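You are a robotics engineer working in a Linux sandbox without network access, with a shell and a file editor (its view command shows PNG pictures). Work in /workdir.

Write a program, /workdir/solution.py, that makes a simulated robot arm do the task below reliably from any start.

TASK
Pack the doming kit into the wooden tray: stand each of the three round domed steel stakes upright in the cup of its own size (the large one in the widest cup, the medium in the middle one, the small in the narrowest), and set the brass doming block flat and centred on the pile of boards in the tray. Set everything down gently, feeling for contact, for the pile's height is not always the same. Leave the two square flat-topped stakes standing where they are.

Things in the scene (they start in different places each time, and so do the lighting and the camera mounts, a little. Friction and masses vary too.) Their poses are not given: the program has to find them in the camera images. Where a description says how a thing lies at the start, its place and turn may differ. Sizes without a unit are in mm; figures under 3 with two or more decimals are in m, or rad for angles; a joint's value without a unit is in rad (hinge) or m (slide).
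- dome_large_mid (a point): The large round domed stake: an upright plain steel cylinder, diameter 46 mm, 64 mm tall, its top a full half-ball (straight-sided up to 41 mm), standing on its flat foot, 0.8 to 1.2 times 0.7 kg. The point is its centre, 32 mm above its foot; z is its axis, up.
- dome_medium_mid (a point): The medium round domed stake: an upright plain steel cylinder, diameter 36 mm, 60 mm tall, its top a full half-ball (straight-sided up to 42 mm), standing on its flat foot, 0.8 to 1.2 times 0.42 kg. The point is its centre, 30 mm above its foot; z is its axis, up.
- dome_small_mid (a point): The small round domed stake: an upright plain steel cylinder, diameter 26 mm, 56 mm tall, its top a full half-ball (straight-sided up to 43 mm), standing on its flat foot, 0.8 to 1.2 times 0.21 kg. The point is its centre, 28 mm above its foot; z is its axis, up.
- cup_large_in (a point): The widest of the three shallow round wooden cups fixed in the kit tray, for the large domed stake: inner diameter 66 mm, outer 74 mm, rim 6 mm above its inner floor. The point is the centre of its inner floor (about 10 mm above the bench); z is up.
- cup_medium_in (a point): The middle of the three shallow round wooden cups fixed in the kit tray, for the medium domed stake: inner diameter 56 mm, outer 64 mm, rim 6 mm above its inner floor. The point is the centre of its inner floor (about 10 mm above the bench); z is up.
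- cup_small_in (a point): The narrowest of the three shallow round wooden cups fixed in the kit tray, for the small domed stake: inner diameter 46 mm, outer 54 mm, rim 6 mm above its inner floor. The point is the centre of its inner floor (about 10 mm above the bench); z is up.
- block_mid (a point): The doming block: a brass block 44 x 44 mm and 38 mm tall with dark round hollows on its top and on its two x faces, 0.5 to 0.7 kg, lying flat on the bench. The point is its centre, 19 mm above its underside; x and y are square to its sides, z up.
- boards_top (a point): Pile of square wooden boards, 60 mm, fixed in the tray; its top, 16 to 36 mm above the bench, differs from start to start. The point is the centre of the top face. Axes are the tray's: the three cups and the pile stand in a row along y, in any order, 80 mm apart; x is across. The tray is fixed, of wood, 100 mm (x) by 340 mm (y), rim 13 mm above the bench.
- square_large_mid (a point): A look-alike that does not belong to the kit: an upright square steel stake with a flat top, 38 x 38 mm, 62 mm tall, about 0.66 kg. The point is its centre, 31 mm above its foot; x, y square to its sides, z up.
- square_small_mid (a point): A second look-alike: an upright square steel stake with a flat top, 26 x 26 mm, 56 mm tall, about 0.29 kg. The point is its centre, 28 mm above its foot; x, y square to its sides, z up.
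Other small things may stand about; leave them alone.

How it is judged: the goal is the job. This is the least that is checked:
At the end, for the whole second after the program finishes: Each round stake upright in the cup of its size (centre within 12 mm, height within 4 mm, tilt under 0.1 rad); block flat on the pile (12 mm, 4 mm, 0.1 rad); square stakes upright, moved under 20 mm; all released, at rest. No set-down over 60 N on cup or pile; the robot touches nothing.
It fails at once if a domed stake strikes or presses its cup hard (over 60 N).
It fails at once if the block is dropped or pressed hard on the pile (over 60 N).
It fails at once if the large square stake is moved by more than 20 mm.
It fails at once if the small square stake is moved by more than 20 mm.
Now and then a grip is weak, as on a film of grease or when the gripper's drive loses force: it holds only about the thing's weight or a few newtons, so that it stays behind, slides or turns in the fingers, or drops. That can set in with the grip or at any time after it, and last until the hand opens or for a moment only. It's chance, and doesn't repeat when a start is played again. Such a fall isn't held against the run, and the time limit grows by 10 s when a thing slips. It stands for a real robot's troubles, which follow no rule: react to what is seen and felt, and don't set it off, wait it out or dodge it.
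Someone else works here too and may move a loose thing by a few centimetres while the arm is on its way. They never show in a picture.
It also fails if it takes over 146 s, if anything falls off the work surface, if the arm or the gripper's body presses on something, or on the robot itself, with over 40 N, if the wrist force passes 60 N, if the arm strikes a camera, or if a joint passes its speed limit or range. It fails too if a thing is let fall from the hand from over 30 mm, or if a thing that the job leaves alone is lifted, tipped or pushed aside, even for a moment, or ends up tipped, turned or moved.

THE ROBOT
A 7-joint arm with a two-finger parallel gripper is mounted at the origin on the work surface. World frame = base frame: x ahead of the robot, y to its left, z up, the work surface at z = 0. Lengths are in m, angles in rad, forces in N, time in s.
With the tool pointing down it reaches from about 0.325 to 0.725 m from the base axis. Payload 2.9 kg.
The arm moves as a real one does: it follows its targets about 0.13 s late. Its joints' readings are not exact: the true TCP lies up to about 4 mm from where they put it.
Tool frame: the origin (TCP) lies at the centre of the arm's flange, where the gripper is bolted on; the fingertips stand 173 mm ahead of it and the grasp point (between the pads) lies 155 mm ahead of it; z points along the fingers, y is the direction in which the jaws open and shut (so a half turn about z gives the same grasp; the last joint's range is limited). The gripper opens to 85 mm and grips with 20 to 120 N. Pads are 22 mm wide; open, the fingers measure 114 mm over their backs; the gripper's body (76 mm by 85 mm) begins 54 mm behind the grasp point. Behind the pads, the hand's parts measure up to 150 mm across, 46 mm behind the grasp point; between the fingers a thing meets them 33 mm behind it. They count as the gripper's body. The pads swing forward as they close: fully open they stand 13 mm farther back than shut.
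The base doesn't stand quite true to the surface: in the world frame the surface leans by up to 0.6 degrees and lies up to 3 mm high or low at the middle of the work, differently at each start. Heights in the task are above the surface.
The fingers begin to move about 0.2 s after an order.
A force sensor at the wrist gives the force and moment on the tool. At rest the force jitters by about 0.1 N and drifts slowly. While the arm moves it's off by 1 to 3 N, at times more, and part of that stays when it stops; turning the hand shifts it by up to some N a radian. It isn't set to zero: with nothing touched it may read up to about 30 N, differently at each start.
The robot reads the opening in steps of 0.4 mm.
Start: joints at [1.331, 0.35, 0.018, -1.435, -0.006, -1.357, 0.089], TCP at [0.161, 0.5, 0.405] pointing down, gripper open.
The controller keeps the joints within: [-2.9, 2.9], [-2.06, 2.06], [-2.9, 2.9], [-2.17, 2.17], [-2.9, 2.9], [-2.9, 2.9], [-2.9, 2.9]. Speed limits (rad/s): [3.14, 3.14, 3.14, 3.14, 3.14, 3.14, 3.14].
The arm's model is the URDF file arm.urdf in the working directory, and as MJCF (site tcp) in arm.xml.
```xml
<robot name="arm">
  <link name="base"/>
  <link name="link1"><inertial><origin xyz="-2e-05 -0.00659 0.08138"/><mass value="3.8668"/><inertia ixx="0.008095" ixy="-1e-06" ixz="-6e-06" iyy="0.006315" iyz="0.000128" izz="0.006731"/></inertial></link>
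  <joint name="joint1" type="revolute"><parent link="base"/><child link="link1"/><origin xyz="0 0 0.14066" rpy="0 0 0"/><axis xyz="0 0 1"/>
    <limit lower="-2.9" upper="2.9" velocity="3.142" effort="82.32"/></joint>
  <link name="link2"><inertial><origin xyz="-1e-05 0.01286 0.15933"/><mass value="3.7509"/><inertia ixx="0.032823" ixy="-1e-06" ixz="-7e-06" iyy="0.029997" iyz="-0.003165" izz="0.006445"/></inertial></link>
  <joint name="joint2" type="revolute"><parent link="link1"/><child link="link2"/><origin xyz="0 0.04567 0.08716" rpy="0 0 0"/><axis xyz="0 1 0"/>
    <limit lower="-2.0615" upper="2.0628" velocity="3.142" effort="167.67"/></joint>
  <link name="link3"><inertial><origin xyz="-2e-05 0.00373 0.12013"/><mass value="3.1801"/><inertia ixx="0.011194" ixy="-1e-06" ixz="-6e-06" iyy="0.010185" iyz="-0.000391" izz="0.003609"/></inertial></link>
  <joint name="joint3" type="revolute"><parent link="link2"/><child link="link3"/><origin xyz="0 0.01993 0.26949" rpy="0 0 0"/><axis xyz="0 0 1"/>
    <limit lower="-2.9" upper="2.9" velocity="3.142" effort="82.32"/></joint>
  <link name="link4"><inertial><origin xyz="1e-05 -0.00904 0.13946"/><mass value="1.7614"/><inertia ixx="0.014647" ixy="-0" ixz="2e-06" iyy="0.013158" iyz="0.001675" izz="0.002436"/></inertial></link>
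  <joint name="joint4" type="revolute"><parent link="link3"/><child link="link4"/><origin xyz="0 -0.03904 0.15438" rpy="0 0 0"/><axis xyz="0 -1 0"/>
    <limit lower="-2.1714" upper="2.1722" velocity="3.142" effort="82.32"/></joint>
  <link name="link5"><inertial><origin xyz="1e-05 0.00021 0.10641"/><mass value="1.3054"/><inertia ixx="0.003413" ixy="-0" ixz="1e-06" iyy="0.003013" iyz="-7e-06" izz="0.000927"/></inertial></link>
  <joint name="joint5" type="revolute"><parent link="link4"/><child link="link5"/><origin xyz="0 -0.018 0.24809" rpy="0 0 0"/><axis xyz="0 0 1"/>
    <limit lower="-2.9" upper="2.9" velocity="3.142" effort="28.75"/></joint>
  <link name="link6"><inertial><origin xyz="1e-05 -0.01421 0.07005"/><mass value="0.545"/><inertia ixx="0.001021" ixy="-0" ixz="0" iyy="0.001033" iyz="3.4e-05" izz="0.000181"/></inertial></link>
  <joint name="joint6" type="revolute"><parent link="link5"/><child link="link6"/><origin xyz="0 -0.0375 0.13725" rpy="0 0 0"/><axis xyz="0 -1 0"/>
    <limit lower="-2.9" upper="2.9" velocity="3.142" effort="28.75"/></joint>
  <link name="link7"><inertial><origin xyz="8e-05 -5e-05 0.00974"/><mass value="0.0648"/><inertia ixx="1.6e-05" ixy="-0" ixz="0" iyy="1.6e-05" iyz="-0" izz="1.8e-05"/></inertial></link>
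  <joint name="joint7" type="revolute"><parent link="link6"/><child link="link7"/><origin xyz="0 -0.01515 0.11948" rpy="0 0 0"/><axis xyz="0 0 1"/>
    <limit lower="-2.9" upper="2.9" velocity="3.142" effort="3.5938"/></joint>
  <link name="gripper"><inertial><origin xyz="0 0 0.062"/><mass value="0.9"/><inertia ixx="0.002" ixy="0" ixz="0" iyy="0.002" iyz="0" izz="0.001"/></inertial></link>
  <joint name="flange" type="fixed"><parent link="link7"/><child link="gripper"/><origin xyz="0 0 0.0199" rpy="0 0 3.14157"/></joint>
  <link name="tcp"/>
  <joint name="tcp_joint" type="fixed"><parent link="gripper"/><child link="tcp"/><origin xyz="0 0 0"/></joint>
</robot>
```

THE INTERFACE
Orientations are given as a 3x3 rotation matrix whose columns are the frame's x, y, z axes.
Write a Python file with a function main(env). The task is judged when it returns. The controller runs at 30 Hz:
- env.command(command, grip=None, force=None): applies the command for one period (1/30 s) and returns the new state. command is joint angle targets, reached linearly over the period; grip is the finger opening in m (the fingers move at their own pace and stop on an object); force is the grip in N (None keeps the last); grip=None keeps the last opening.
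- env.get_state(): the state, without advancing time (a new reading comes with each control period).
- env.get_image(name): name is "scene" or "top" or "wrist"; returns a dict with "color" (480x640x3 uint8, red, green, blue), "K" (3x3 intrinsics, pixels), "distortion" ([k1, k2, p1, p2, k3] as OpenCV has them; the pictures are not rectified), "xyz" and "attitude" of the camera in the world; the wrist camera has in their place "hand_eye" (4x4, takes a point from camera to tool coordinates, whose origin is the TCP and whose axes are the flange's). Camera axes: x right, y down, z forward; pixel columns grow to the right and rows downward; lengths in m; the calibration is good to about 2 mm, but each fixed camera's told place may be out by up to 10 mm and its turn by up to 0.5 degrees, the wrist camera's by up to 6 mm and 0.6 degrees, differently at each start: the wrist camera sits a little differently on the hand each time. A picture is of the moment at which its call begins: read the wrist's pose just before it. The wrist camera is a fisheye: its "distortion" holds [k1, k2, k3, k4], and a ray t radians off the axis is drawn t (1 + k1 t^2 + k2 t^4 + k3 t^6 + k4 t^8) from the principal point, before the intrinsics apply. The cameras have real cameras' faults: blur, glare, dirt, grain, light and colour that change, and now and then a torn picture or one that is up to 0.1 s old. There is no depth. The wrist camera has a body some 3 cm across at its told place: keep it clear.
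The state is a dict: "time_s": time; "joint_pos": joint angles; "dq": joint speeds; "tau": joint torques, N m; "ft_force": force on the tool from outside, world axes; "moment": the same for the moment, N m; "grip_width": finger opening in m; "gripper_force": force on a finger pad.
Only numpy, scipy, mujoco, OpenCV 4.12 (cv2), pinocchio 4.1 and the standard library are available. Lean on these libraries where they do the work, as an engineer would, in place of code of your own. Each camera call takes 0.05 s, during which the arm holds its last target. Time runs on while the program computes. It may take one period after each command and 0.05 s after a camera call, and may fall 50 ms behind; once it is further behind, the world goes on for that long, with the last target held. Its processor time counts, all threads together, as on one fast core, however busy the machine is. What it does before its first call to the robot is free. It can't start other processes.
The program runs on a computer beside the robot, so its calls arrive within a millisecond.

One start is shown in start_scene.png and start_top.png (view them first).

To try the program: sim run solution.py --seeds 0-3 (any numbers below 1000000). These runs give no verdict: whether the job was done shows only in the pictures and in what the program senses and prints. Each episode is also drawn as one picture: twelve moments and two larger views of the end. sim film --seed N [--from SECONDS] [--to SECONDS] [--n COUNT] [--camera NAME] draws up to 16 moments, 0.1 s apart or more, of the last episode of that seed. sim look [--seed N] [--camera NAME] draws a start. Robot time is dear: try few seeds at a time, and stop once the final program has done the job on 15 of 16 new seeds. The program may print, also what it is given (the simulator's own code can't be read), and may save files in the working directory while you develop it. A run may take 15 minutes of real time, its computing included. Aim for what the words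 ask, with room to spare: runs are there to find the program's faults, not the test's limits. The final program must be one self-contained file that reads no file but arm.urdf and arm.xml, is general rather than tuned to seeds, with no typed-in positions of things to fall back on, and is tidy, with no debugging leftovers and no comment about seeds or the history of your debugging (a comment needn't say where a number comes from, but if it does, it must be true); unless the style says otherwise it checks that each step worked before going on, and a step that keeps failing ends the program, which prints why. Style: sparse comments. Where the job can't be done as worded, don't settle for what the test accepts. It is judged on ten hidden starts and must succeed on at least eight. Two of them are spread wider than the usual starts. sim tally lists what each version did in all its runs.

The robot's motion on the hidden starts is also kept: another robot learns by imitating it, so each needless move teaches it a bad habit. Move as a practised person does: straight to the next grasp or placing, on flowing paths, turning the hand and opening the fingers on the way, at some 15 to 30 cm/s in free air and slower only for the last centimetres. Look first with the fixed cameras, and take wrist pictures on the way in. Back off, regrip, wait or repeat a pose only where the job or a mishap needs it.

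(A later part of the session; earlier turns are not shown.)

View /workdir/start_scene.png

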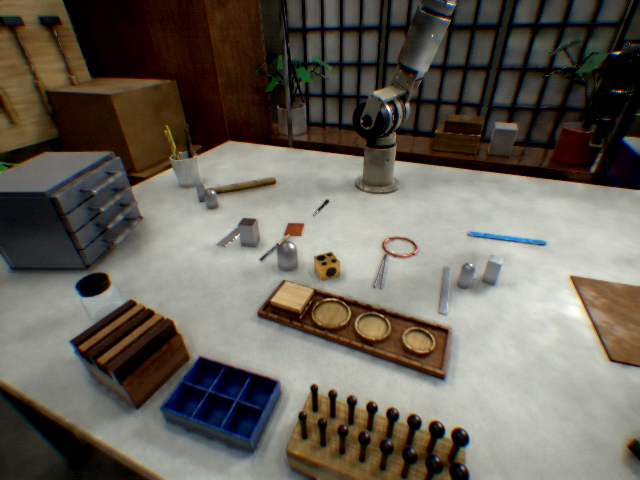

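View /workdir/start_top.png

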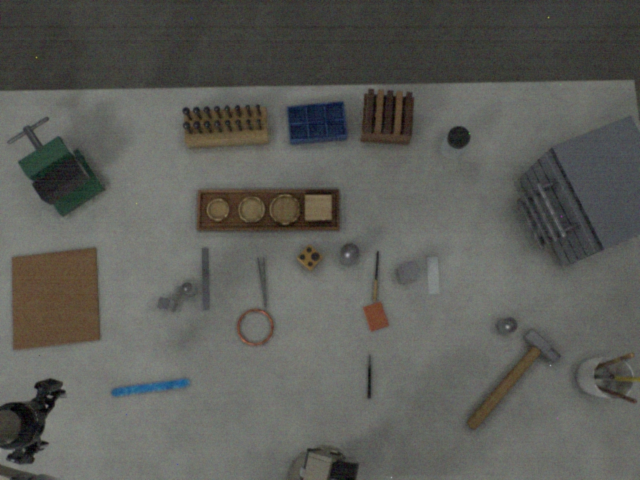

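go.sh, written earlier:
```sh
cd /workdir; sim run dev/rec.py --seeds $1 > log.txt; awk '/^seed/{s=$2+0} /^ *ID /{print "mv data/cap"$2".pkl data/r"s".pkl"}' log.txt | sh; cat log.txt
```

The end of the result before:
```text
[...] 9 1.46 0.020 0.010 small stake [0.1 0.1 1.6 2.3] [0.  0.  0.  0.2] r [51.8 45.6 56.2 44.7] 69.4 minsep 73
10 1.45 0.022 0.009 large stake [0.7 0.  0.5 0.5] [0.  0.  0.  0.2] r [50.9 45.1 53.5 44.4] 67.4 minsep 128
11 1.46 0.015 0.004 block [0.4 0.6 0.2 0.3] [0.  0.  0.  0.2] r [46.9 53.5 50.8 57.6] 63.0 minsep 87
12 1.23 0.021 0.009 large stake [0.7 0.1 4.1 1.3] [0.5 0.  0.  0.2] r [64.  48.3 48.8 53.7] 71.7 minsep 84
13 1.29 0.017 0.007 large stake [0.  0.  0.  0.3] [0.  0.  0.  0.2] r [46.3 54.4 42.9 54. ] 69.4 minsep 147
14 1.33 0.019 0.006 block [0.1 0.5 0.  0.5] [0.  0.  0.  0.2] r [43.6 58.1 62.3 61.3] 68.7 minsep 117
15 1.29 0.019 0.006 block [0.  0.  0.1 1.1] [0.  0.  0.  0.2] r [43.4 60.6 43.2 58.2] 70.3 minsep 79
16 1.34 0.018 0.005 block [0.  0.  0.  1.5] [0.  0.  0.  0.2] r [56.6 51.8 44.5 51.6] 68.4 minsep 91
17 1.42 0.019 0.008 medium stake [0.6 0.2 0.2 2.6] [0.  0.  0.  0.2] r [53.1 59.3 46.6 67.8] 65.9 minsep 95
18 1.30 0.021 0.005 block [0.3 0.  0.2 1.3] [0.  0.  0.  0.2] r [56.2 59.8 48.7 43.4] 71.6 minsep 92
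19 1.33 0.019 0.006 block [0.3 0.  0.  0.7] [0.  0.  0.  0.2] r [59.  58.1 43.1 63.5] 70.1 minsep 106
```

```bash
cd /workdir; time sh dev/go.sh 6-9
```

```text
seed 6: stopped at 51.64 s: the force at the wrist passed 60 N (51.64 s, 16.15 s of it while the program computed)
  peaks (forces smoothed over 0.04 s; joint_speed as a share of its limit): {'wrist_N': 61.27, 'joint_speed': 0.29}
  printed:
      1.89 track small stake True False [0.59] q0.62 [340.2 368.2   0.2]
      2.17 track small stake True False [0.44, 0.44] q0.56 [339.4 368.6  -0.2]
      2.46 track small stake True False [0.52] q0.58 [339.  368.5  -0.4]
      3.42 grasp small stake 23.4 foot [ -1.8   0.  191.7] yaw 1.27 tilt 0.00 crowd [0.] gap 129
      3.51 inspect -2.0 0 False
      3.83 inspect -2.0 0 False
      5.58 inspect -2.0 0 False
      5.58 track_tray True [ 632.8 -104.9   -0.6  -34.1]
      5.86 inspect -2.0 0 False
      5.86 track_tray True [ 631.8 -103.7   -0.9  -35.4]
      6.14 inspect -2.0 0 False
      6.14 track_tray True [ 630.5 -101.    -0.7  -35.3]
      7.44 set_down err [ 0.8  0.  -1.1] inhand [-2.  0.  0.] yaw 1.27 crowd [0.]
      7.86 confirm wrist small stake False [0.29] q0.26 off [-1.5  6.9]
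      8.14 confirm wrist small stake False [0.33] q0.23 off [-1.5  6.9]
    8.3 s, small stake: not seated after release
      8.49 best_spot small stake 3 35 0.29 [ 531.4   23.1    0.  5497.8] lying True
      8.49 best_spot small stake 3 101 0.31 [ 669.4  -75.9   13.  4712.4] lying True
      8.49 find_near False q [70.1  0. ] [ 630.2  -54.3    8.6 1272.4]
      8.49 best_spot small stake 2 165 0.34 [ 664.  -224.    13.  4712.4] lying True
      11.96 best_spot small stake 3 35 0.32 [ 670.  -227.    13.  4712.4] lying True
      11.96 best_spot small stake 3 101 0.33 [ 670.  -227.    13.  4712.4] lying True
      11.96 find_near False q [70.1  0. ] [ 630.2  -54.3    8.6 1272.4]
      11.96 best_spot small stake 2 165 0.36 [ 168.  -328.     0.  2356.2] lying True
      16.35 best_spot small stake 3 35 0.28 [ 174.  -328.     0.  5497.8] lying True
      16.35 best_spot small stake 3 101 0.28 [ 177.  -331.     0.  5497.8] lying True
      16.35 find_near False q [70.1  0. ] [ 630.2  -54.3    8.6 1272.4]
      22.21 best_spot small stake 2 165 0.37 [ 172.  -328.     0.  2356.2] lying True
      28.24 best_spot small stake 3 35 0.29 [ 169.  -322.     0.  5497.8] lying True
      28.24 best_spot small stake 3 101 0.29 [ 169.  -322.     0.  5497.8] lying True
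      28.24 find_near False q [70.1  0. ] [ 630.2  -54.3    8.6 1272.4]
      28.24 best_spot small stake 2 165 0.33 [ 672.  -220.    13.  1570.8] lying True
      32.53 best_spot small stake 3 35 0.34 [ 669.  -229.    13.  4712.4] lying True
      32.53 best_spot small stake 3 101 0.34 [ 669.  -229.    13.  4712.4] lying True
      32.53 find_near True q [45.8 35.4] [ 668.6 -232.9   11.1 4690.9]
      33.70 best_spot small stake 3 35 0.33 [ 668.6 -238.9   13.  4712.4] lying True
      33.70 best_spot small stake 3 101 0.33 [ 668.6 -238.9   13.  4712.4] lying True
      33.70 find_near True q [49.9 23.4] [ 668.5 -241.3   10.5 4683.9]
      34.67 best_spot small stake 3 35 0.33 [ 668.5 -223.3   13.  1570.8] lying True
      34.67 best_spot small stake 3 101 0.33 [ 668.5 -232.3   13.  4712.4] lying True
      34.67 find_near True q [43.5 29.5] [ 668.7 -235.7   10.8 4691.8]
      35.69 best_spot small stake 3 35 0.33 [ 668.7 -238.7   13.  4712.4] lying True
      35.69 best_spot small stake 3 101 0.34 [ 668.7 -229.7   13.  4712.4] lying True
      35.69 find_near True q [48.2 33.7] [ 668.6 -234.5   10.5 4686.5]
      35.69 choose_lying_grasp [154.5  -0.  790.5]
      36.62 track small stake True False [0.46] q0.50 [ 668.6 -240.     7.3]
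      36.90 track small stake True False [0.41, 0.41] q0.35 [ 668.5 -240.2    6.7]
      37.18 track small stake False False [0.42, 0.42] q0.26 [ 668.5 -240.2    6.7]
      37.47 track small stake True False [0.4, 0.4] q0.31 [ 669.  -239.9    7.3]
      37.75 track small stake True False [0.42, 0.42] q0.35 [ 669.3 -239.2    8.2]
      37.85 follow BUMP 0.016937973169556312
    37.9 s, small stake: the hand touched something on its way in
      39.07 best_spot small stake 3 35 0.32 [ 668.8 -224.7   13.  1570.8] lying True
      39.07 best_spot small stake 3 101 0.32 [ 668.8 -233.7   13.  4712.4] lying True
      39.07 find_near False q [31.3 35.3] [ 669.3 -239.2   11.1 4675.2]
      39.07 best_spot small stake 2 165 0.35 [ 168.  -328.     0.  2356.2] lying True
      43.52 best_spot small stake 3 35 0.26 [ 171.  -325.     0.  2356.2] lying True
      43.52 best_spot small stake 3 101 0.28 [ 246.  -418.     0.  2356.2] lying True
      43.52 find_near False q [31.3 35.3] [ 669.3 -239.2   11.1 4675.2]
      43.52 best_spot small stake 2 165 0.33 [ 664.  -224.    13.  4712.4] lying True
      47.83 best_spot small stake 3 35 0.33 [ 670.  -233.    13.  4712.4] lying True
      47.83 best_spot small stake 3 101 0.34 [ 670.  -236.    13.  4712.4] lying True
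      47.83 find_near True q [46.3 23.4] [ 670.2 -234.    14.7 4658.1]
      49.12 best_spot small stake 3 35 0.34 [ 670.2 -234.    13.  4712.4] lying True
      49.12 best_spot small stake 3 101 0.34 [ 670.2 -234.    13.  4712.4] lying True
      49.12 find_near True q [47.9 29.9] [ 670.3 -232.7   15.6 4659.2]
      49.12 choose_lying_grasp [151.8  -0.  618.3]
      50.17 track small stake True False [0.44, 0.44] q0.48 [ 670.2 -232.6   15.2]
      50.45 track small stake True False [0.39, 0.39] q0.48 [ 670.5 -232.2   17.6]
      50.73 track small stake True False [0.4, 0.44] q0.37 [ 670.3 -230.3   18.3]
      51.02 track small stake True False [0.41, 0.44] q0.47 [ 670.  -228.5   17.5]
      51.25 follow BUMP 0.006724415166378675
    ID 2035995164
seed 7: ran (26.83 s, 0.83 s of it while the program computed)
  peaks (forces smoothed over 0.04 s; joint_speed as a share of its limit): {'wrist_N': 9.77, 'joint_speed': 0.36}
  printed:
      2.67 track medium stake True False [0.57] q0.61 [573.2 285.2   1.5]
      2.96 track medium stake True False [0.64] q0.71 [573.4 284.9   1.3]
      3.24 track medium stake True False [0.61] q0.66 [574.6 284.2   0.9]
      4.24 grasp medium stake 33.7 foot [ -1.3  -0.  191.8] yaw 1.26 tilt 0.00 crowd [0.] gap 46
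      4.33 inspect 0.0 0 False
      4.67 inspect 0.0 0 False
      5.29 inspect 0.0 0 False
      5.29 track_tray True [683.7  -6.    0.6 -83.1]
      5.58 inspect 0.0 0 False
      5.58 track_tray True [683.8  -5.8   0.4 -82.6]
      5.86 inspect 0.0 0 False
      5.86 track_tray True [683.4  -5.    0.3 -82.4]
      7.09 set_down err [ 0.8  0.1 -0.5] inhand [0. 0. 0.] yaw 1.23 crowd [0.]
      7.51 confirm wrist medium stake True [0.34] q0.44 off [0.2 0.9]
      8.22 track large stake True False [0.6] q0.69 [566.7 -51.7  -1.8]
      8.51 track large stake True False [0.59] q0.66 [567.  -51.5  -1.8]
      8.51 track block True False [0.66] q0.77 [473.1 -21.6  -1.8]
      9.41 grasp large stake 43.6 foot [ -0.7  -0.  193.8] yaw 0.96 tilt 0.00 crowd [0.] gap 20
      9.49 inspect 0.0 0 False
      9.81 inspect 0.0 0 False
      10.09 inspect 0.0 0 False
      10.09 track_tray True [683.9  -4.8   0.4 -82. ]
      10.38 inspect 0.0 0 False
      10.38 track_tray True [684.   -4.8   0.5 -82.2]
      11.78 set_down err [ 1.5 -0.6  0. ] inhand [0. 0. 0.] yaw 0.97 crowd [0.1]
      12.19 confirm wrist large stake True [0.38] q0.44 off [1.1 0.2]
      12.88 track block True False [0.61] q0.64 [473.9 -22.2  -2.6]
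      13.16 track block True False [0.54] q0.60 [474.1 -22.2  -2.4]
      13.44 track block True False [0.68] q0.71 [474.4 -22.3  -2.2]
      13.72 track block True False [0.56] q0.73 [474.2 -22.   -2.8]
      14.46 grasp block 42.8 foot [  0.2  -0.  184.8] yaw 1.76 tilt 0.00 crowd [0.] gap 95
      14.54 inspect -1.0 0 False
      14.86 inspect -1.0 0 False
      15.28 inspect -1.0 0 False
      15.28 track_tray True [683.7  -4.3   0.5 -81.7]
      15.56 inspect -1.0 0 False
      15.56 track_tray True [683.   -4.3   0.5 -81.7]
      15.84 inspect -1.0 0 False
      15.84 track_tray True [683.3  -4.6   0.5 -81.9]
      17.18 set_down err [ 1.  -0.3 -1.3] inhand [-1.  0.  0.] yaw 1.49 crowd [0.2]
      17.59 confirm wrist block True [0.41] q0.56 off [0.7 1.1]
      19.27 track small stake True False [0.72] q0.73 [ 498.9 -440.4   -6.5]
      19.56 track small stake True False [0.61] q0.69 [ 499.4 -439.4   -6.2]
      20.46 grasp small stake 23.4 foot [ -0.7  -0.  191.5] yaw 1.49 tilt 0.00 crowd [0.] gap 1000
      20.54 inspect -0.5 0 False
      20.86 inspect -0.5 0 False
      22.74 inspect -0.5 0 False
      22.74 track_tray True [683.5  -4.6   1.1 -80.9]
      23.02 inspect -0.5 0 False
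      23.02 track_tray True [683.6  -4.8   0.9 -80.9]
      23.31 inspect -0.5 0 False
      23.31 track_tray True [683.7  -5.2   0.9 -81. ]
      24.64 set_down err [ 0.3  0.  -1.7] inhand [-0.5  0.   0. ] yaw 1.49 crowd [0.]
      25.43 confirm wrist medium stake True [0.34] q0.46 off [0.7 0.3]
      25.43 confirm wrist small stake True [0.39] q0.51 off [0.2 0.7]
      25.48 confirm scene large stake True [0.34] q0.41 off [0.6 0.6]
      25.48 confirm scene block True [0.35] q0.35 off [0.2 1.7]
    The kit is packed.
    ID 293571536
seed 8: ran (28.61 s, 0.81 s of it while the program computed)
  peaks (forces smoothed over 0.04 s; joint_speed as a share of its limit): {'wrist_N': 12.97, 'joint_speed': 0.29}; upsets: ['dome_large was moved 16 mm at 4.6 s']
  printed:
      2.06 track medium stake True False [0.48] q0.55 [403.2 311.2  -0. ]
      2.06 track large square stake True False [0.54] q0.72 [473.4 212.3  -1.2]
      2.34 track medium stake True False [0.49] q0.64 [400.3 313.6  -1.3]
      2.62 track medium stake True False [0.51] q0.54 [397.8 315.   -1.3]
      3.62 grasp medium stake 33.7 foot [ -0.6  -0.  191.7] yaw 1.26 tilt 0.00 crowd [0.] gap 44
      3.71 inspect 1.0 0 False
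      4.03 inspect 1.0 0 False
      5.14 inspect 1.0 0 False
      5.14 track_tray True [618.6 140.7  -0.8  82.3]
      5.42 inspect 1.0 0 False
      5.42 track_tray True [617.9 142.   -1.1  82.4]
      5.71 inspect 1.0 0 False
      5.71 track_tray True [615.9 145.3  -1.   82.7]
      6.91 set_down err [ 1.  -0.6  1.1] inhand [1. 0. 0.] yaw 1.39 crowd [0.]
      7.33 confirm wrist medium stake True [0.37] q0.46 off [ 1.1 -2.1]
      7.61 track large stake True True [0.07, 0.51] q0.60 [478.3  83.5  -2.5]
      7.89 track large stake True False [0.51] q0.55 [479.   83.4  -2.7]
      8.18 track large stake True False [0.62] q0.68 [479.4  82.7  -2.9]
      9.28 grasp large stake 43.6 foot [ -0.3  -0.  193.8] yaw 1.39 tilt 0.00 crowd [0.] gap 41
      9.36 inspect -1.0 0 False
      9.68 inspect -1.0 0 False
      9.96 inspect -1.0 0 False
      9.96 track_tray True [613.8 145.1   0.   83. ]
      10.24 inspect -1.0 0 False
      10.24 track_tray True [614.2 145.3   0.1  82.8]
      10.53 inspect -1.0 0 False
      10.53 track_tray True [614.  144.9   0.   82.7]
      11.86 set_down err [ 1.   1.3 -1.4] inhand [-1.  0.  0.] yaw 1.39 crowd [0.]
      12.28 confirm wrist large stake True [0.33] q0.43 off [0.3 3.2]
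      13.59 track small stake True False [0.58] q0.61 [515.  -89.7  -3.2]
      13.59 track small square stake True False [0.51] q0.47 [453.1 -64.6  -3.3]
      13.88 track small stake True False [0.46] q0.58 [515.4 -88.2  -3.5]
      14.84 grasp small stake 23.4 foot [ -0.8  -0.  191.6] yaw 0.35 tilt 0.00 crowd [0.2] gap 17
      14.93 inspect 0.0 0 False
      15.24 inspect 0.0 0 False
      16.43 inspect 0.0 0 False
      16.43 track_tray True [614.4 143.3  -0.1  83.1]
      16.71 inspect 0.0 0 False
      16.71 track_tray True [614.1 143.   -0.   83.1]
      16.99 inspect 0.0 0 False
      16.99 track_tray False [614.1 143.   -0.   83.1]
      18.36 set_down err [-0.2 -0.2 -3. ] inhand [0. 0. 0.] yaw 1.13 crowd [0.1]
      18.77 confirm wrist small stake False [0.3] q0.23 off [0.1 0. ]
      19.06 confirm wrist small stake True [0.33] q0.41 off [0.5 0.1]
      21.44 track block True False [0.68] q0.78 [ 388.6 -355.2   -4.9]
      21.73 track block True False [0.65] q0.79 [ 389.4 -353.6   -4.4]
      22.46 grasp block 42.8 foot [  1.6  -0.  184.4] yaw 1.13 tilt 0.00 crowd [0.] gap 1000
      22.54 inspect -0.5 0 False
      22.86 inspect -0.5 0 False
      24.41 inspect -0.5 0 False
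      24.41 track_tray True [614.3 142.5   0.2  83.8]
      24.69 inspect -0.5 0 False
      24.69 track_tray True [614.1 143.3   0.2  83.9]
      24.98 inspect -0.5 0 False
      24.98 track_tray True [614.3 143.7   0.4  83.9]
      26.44 set_down err [ 1.2  1.1 -4.1] inhand [-0.5  0.   0. ] yaw 1.65 crowd [1.2]
      27.19 confirm wrist large stake True [0.38] q0.32 off [-5.3  2.6]
      27.19 confirm wrist medium stake True [0.36] q0.49 off [ 1.4 -3.1]
      27.19 confirm wrist small stake True [0.36] q0.47 off [0.4 0.5]
      27.19 confirm wrist block True [0.45] q0.61 off [-0.1  3.2]
    The kit is packed.
    ID 505967066
seed 9: ran (31.28 s, 0.83 s of it while the program computed)
  peaks (forces smoothed over 0.04 s; joint_speed as a share of its limit): {'wrist_N': 12.66, 'joint_speed': 0.35}; upsets: ['dome_large was moved 22 mm at 5.6 s']
  printed:
      2.68 track small stake True False [0.46] q0.49 [519.8 204.7  -0.9]
      2.68 track large square stake True False [0.5] q0.52 [449.  190.6  -1. ]
      2.97 track small stake True False [0.38, 0.38] q0.42 [521.3 204.3  -0.9]
      2.97 track large square stake True False [0.48] q0.59 [449.3 190.7  -1.6]
      3.25 track small stake True False [0.62] q0.68 [520.4 204.3  -1.6]
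      4.22 grasp small stake 23.0 foot [ -1.   -0.  191.7] yaw 0.74 tilt 0.00 crowd [1.8] gap 16
      4.30 inspect 0.5 0 False
      4.62 inspect 0.5 0 False
      5.07 inspect 0.5 0 False
      5.07 track_tray True [676.6  12.8  -1.2  82.3]
      5.35 inspect 0.5 0 False
      5.35 track_tray True [676.2  13.4  -1.4  82.1]
      5.63 inspect 0.5 0 False
      5.63 track_tray True [675.2  14.6  -1.4  82.4]
      6.70 set_down err [ 0.8 -0.2  2.3] inhand [0.5 0.  0. ] yaw 0.87 crowd [0.]
      7.12 confirm wrist small stake True [0.3] q0.50 off [-0.1 -1.6]
      7.93 track large stake False False [0.25, 0.68] q0.00 [514.9 -48.8  -3.1]
      8.22 track large stake True True [0.2, 0.58] q0.72 [495.3 -59.4  -3.5]
      8.50 track large stake True False [0.72] q0.72 [495.3 -59.5  -3.8]
      8.78 track large stake True False [0.73] q0.71 [495.2 -59.6  -3.9]
      9.72 grasp large stake 43.6 foot [  0.   -0.  193.8] yaw 0.87 tilt 0.00 crowd [0.7] gap 43
      9.80 inspect 0.0 0 False
      10.12 inspect 0.0 0 False
      10.83 inspect 0.0 0 False
      10.83 track_tray True [675.   15.1   0.9  82.5]
      11.12 inspect 0.0 0 False
      11.12 track_tray True [675.2  15.    0.9  82.4]
      11.40 inspect 0.0 0 False
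      11.40 track_tray True [674.9  14.2   0.9  82.2]
      12.83 set_down err [ 1.5  1.2 -3. ] inhand [0. 0. 0.] yaw 0.87 crowd [0.]
      13.25 confirm wrist large stake True [0.34] q0.52 off [1.2 4.6]
      14.30 track block True False [0.55] q0.59 [440.6  62.5  -2.8]
      14.30 track large square stake True False [0.53] q0.57 [448.2 190.9  -2.3]
      14.58 track block True False [0.63] q0.69 [439.6  62.5  -2.8]
      14.58 track large square stake True False [0.36, 0.36] q0.48 [446.5 191.   -2.7]
      15.38 grasp block 42.8 foot [ -0.9  -0.  184.7] yaw 0.93 tilt 0.00 crowd [0.9] gap 52
      15.47 inspect 0.5 0 False
      15.78 inspect 0.5 0 False
      16.63 inspect 0.5 5 True
      16.63 track_tray True [676.3  15.    0.6  81.9]
      16.92 inspect 0.5 5 True
      17.20 inspect 0.5 5 True
      17.48 inspect 0.5 5 True
      19.08 set_down err [ 0.8 -0.8 -0.7] inhand [0.5 0.  5. ] yaw 1.50 crowd [0.5]
    19.1 s, block: the grip was weak or the way blocked; taking it again
      19.23 track block True False [0.65] q0.68 [573.6 -99.3  -3.8]
      19.87 grasp block 42.8 foot [ -0.4  -0.  184.8] yaw 1.51 tilt 0.00 crowd [2.6] gap 11
      19.95 inspect 0.0 0 False
      20.27 inspect 0.0 0 False
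      20.55 inspect 0.0 0 False
      20.55 track_tray True [677.5  15.6   2.1  81.9]
      20.83 inspect 0.0 0 False
      20.83 track_tray True [676.7  15.5   1.2  81.7]
      22.27 set_down err [ 1.  -0.2 -1.7] inhand [0. 0. 0.] yaw 1.65 crowd [0.4]
      22.68 confirm wrist block True [0.41] q0.61 off [1.5 0.7]
      23.80 track medium stake True False [0.68] q0.73 [ 356.2 -285.7   -3.8]
      24.08 track medium stake True False [0.62] q0.69 [ 356.3 -285.6   -3.8]
      24.37 track medium stake True False [0.54] q0.59 [ 356.6 -285.3   -3.8]
      25.33 grasp medium stake 34.1 foot [  0.6  -0.  191.7] yaw 1.65 tilt 0.00 crowd [0.] gap 67
      25.42 inspect -1.5 0 False
      25.73 inspect -1.5 0 False
      26.98 inspect -1.5 0 False
      26.98 track_tray True [675.3  15.8   1.5  81.6]
      27.27 inspect -1.5 0 False
      27.27 track_tray True [675.3  15.6   1.5  81.6]
      27.55 inspect -1.5 0 False
      27.55 track_tray True [674.6  15.1   1.6  81.7]
      29.05 set_down err [ 0.6  1.  -4.7] inhand [-1.5  0.   0. ] yaw 1.65 crowd [0.4]
      29.87 confirm wrist large stake True [0.24] q0.38 off [1.5 5.2]
      29.87 confirm wrist medium stake True [0.3] q0.40 off [-0.2  3.5]
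      29.87 confirm wrist small stake True [0.35] q0.45 off [ 0.2 -0.4]
      29.87 confirm wrist block True [0.52] q0.62 off [ 1.6 -0.2]
    The kit is packed.
    ID 544298889
seed 6 drawn, picture: /workdir/pics/film_28_6.png
seed 7 drawn, picture: /workdir/pics/film_28_7.png
seed 8 drawn, picture: /workdir/pics/film_28_8.png
seed 9 drawn, picture: /workdir/pics/film_28_9.png
4 run

real	2m35.662s
user	0m0.062s
sys	0m0.016s
```

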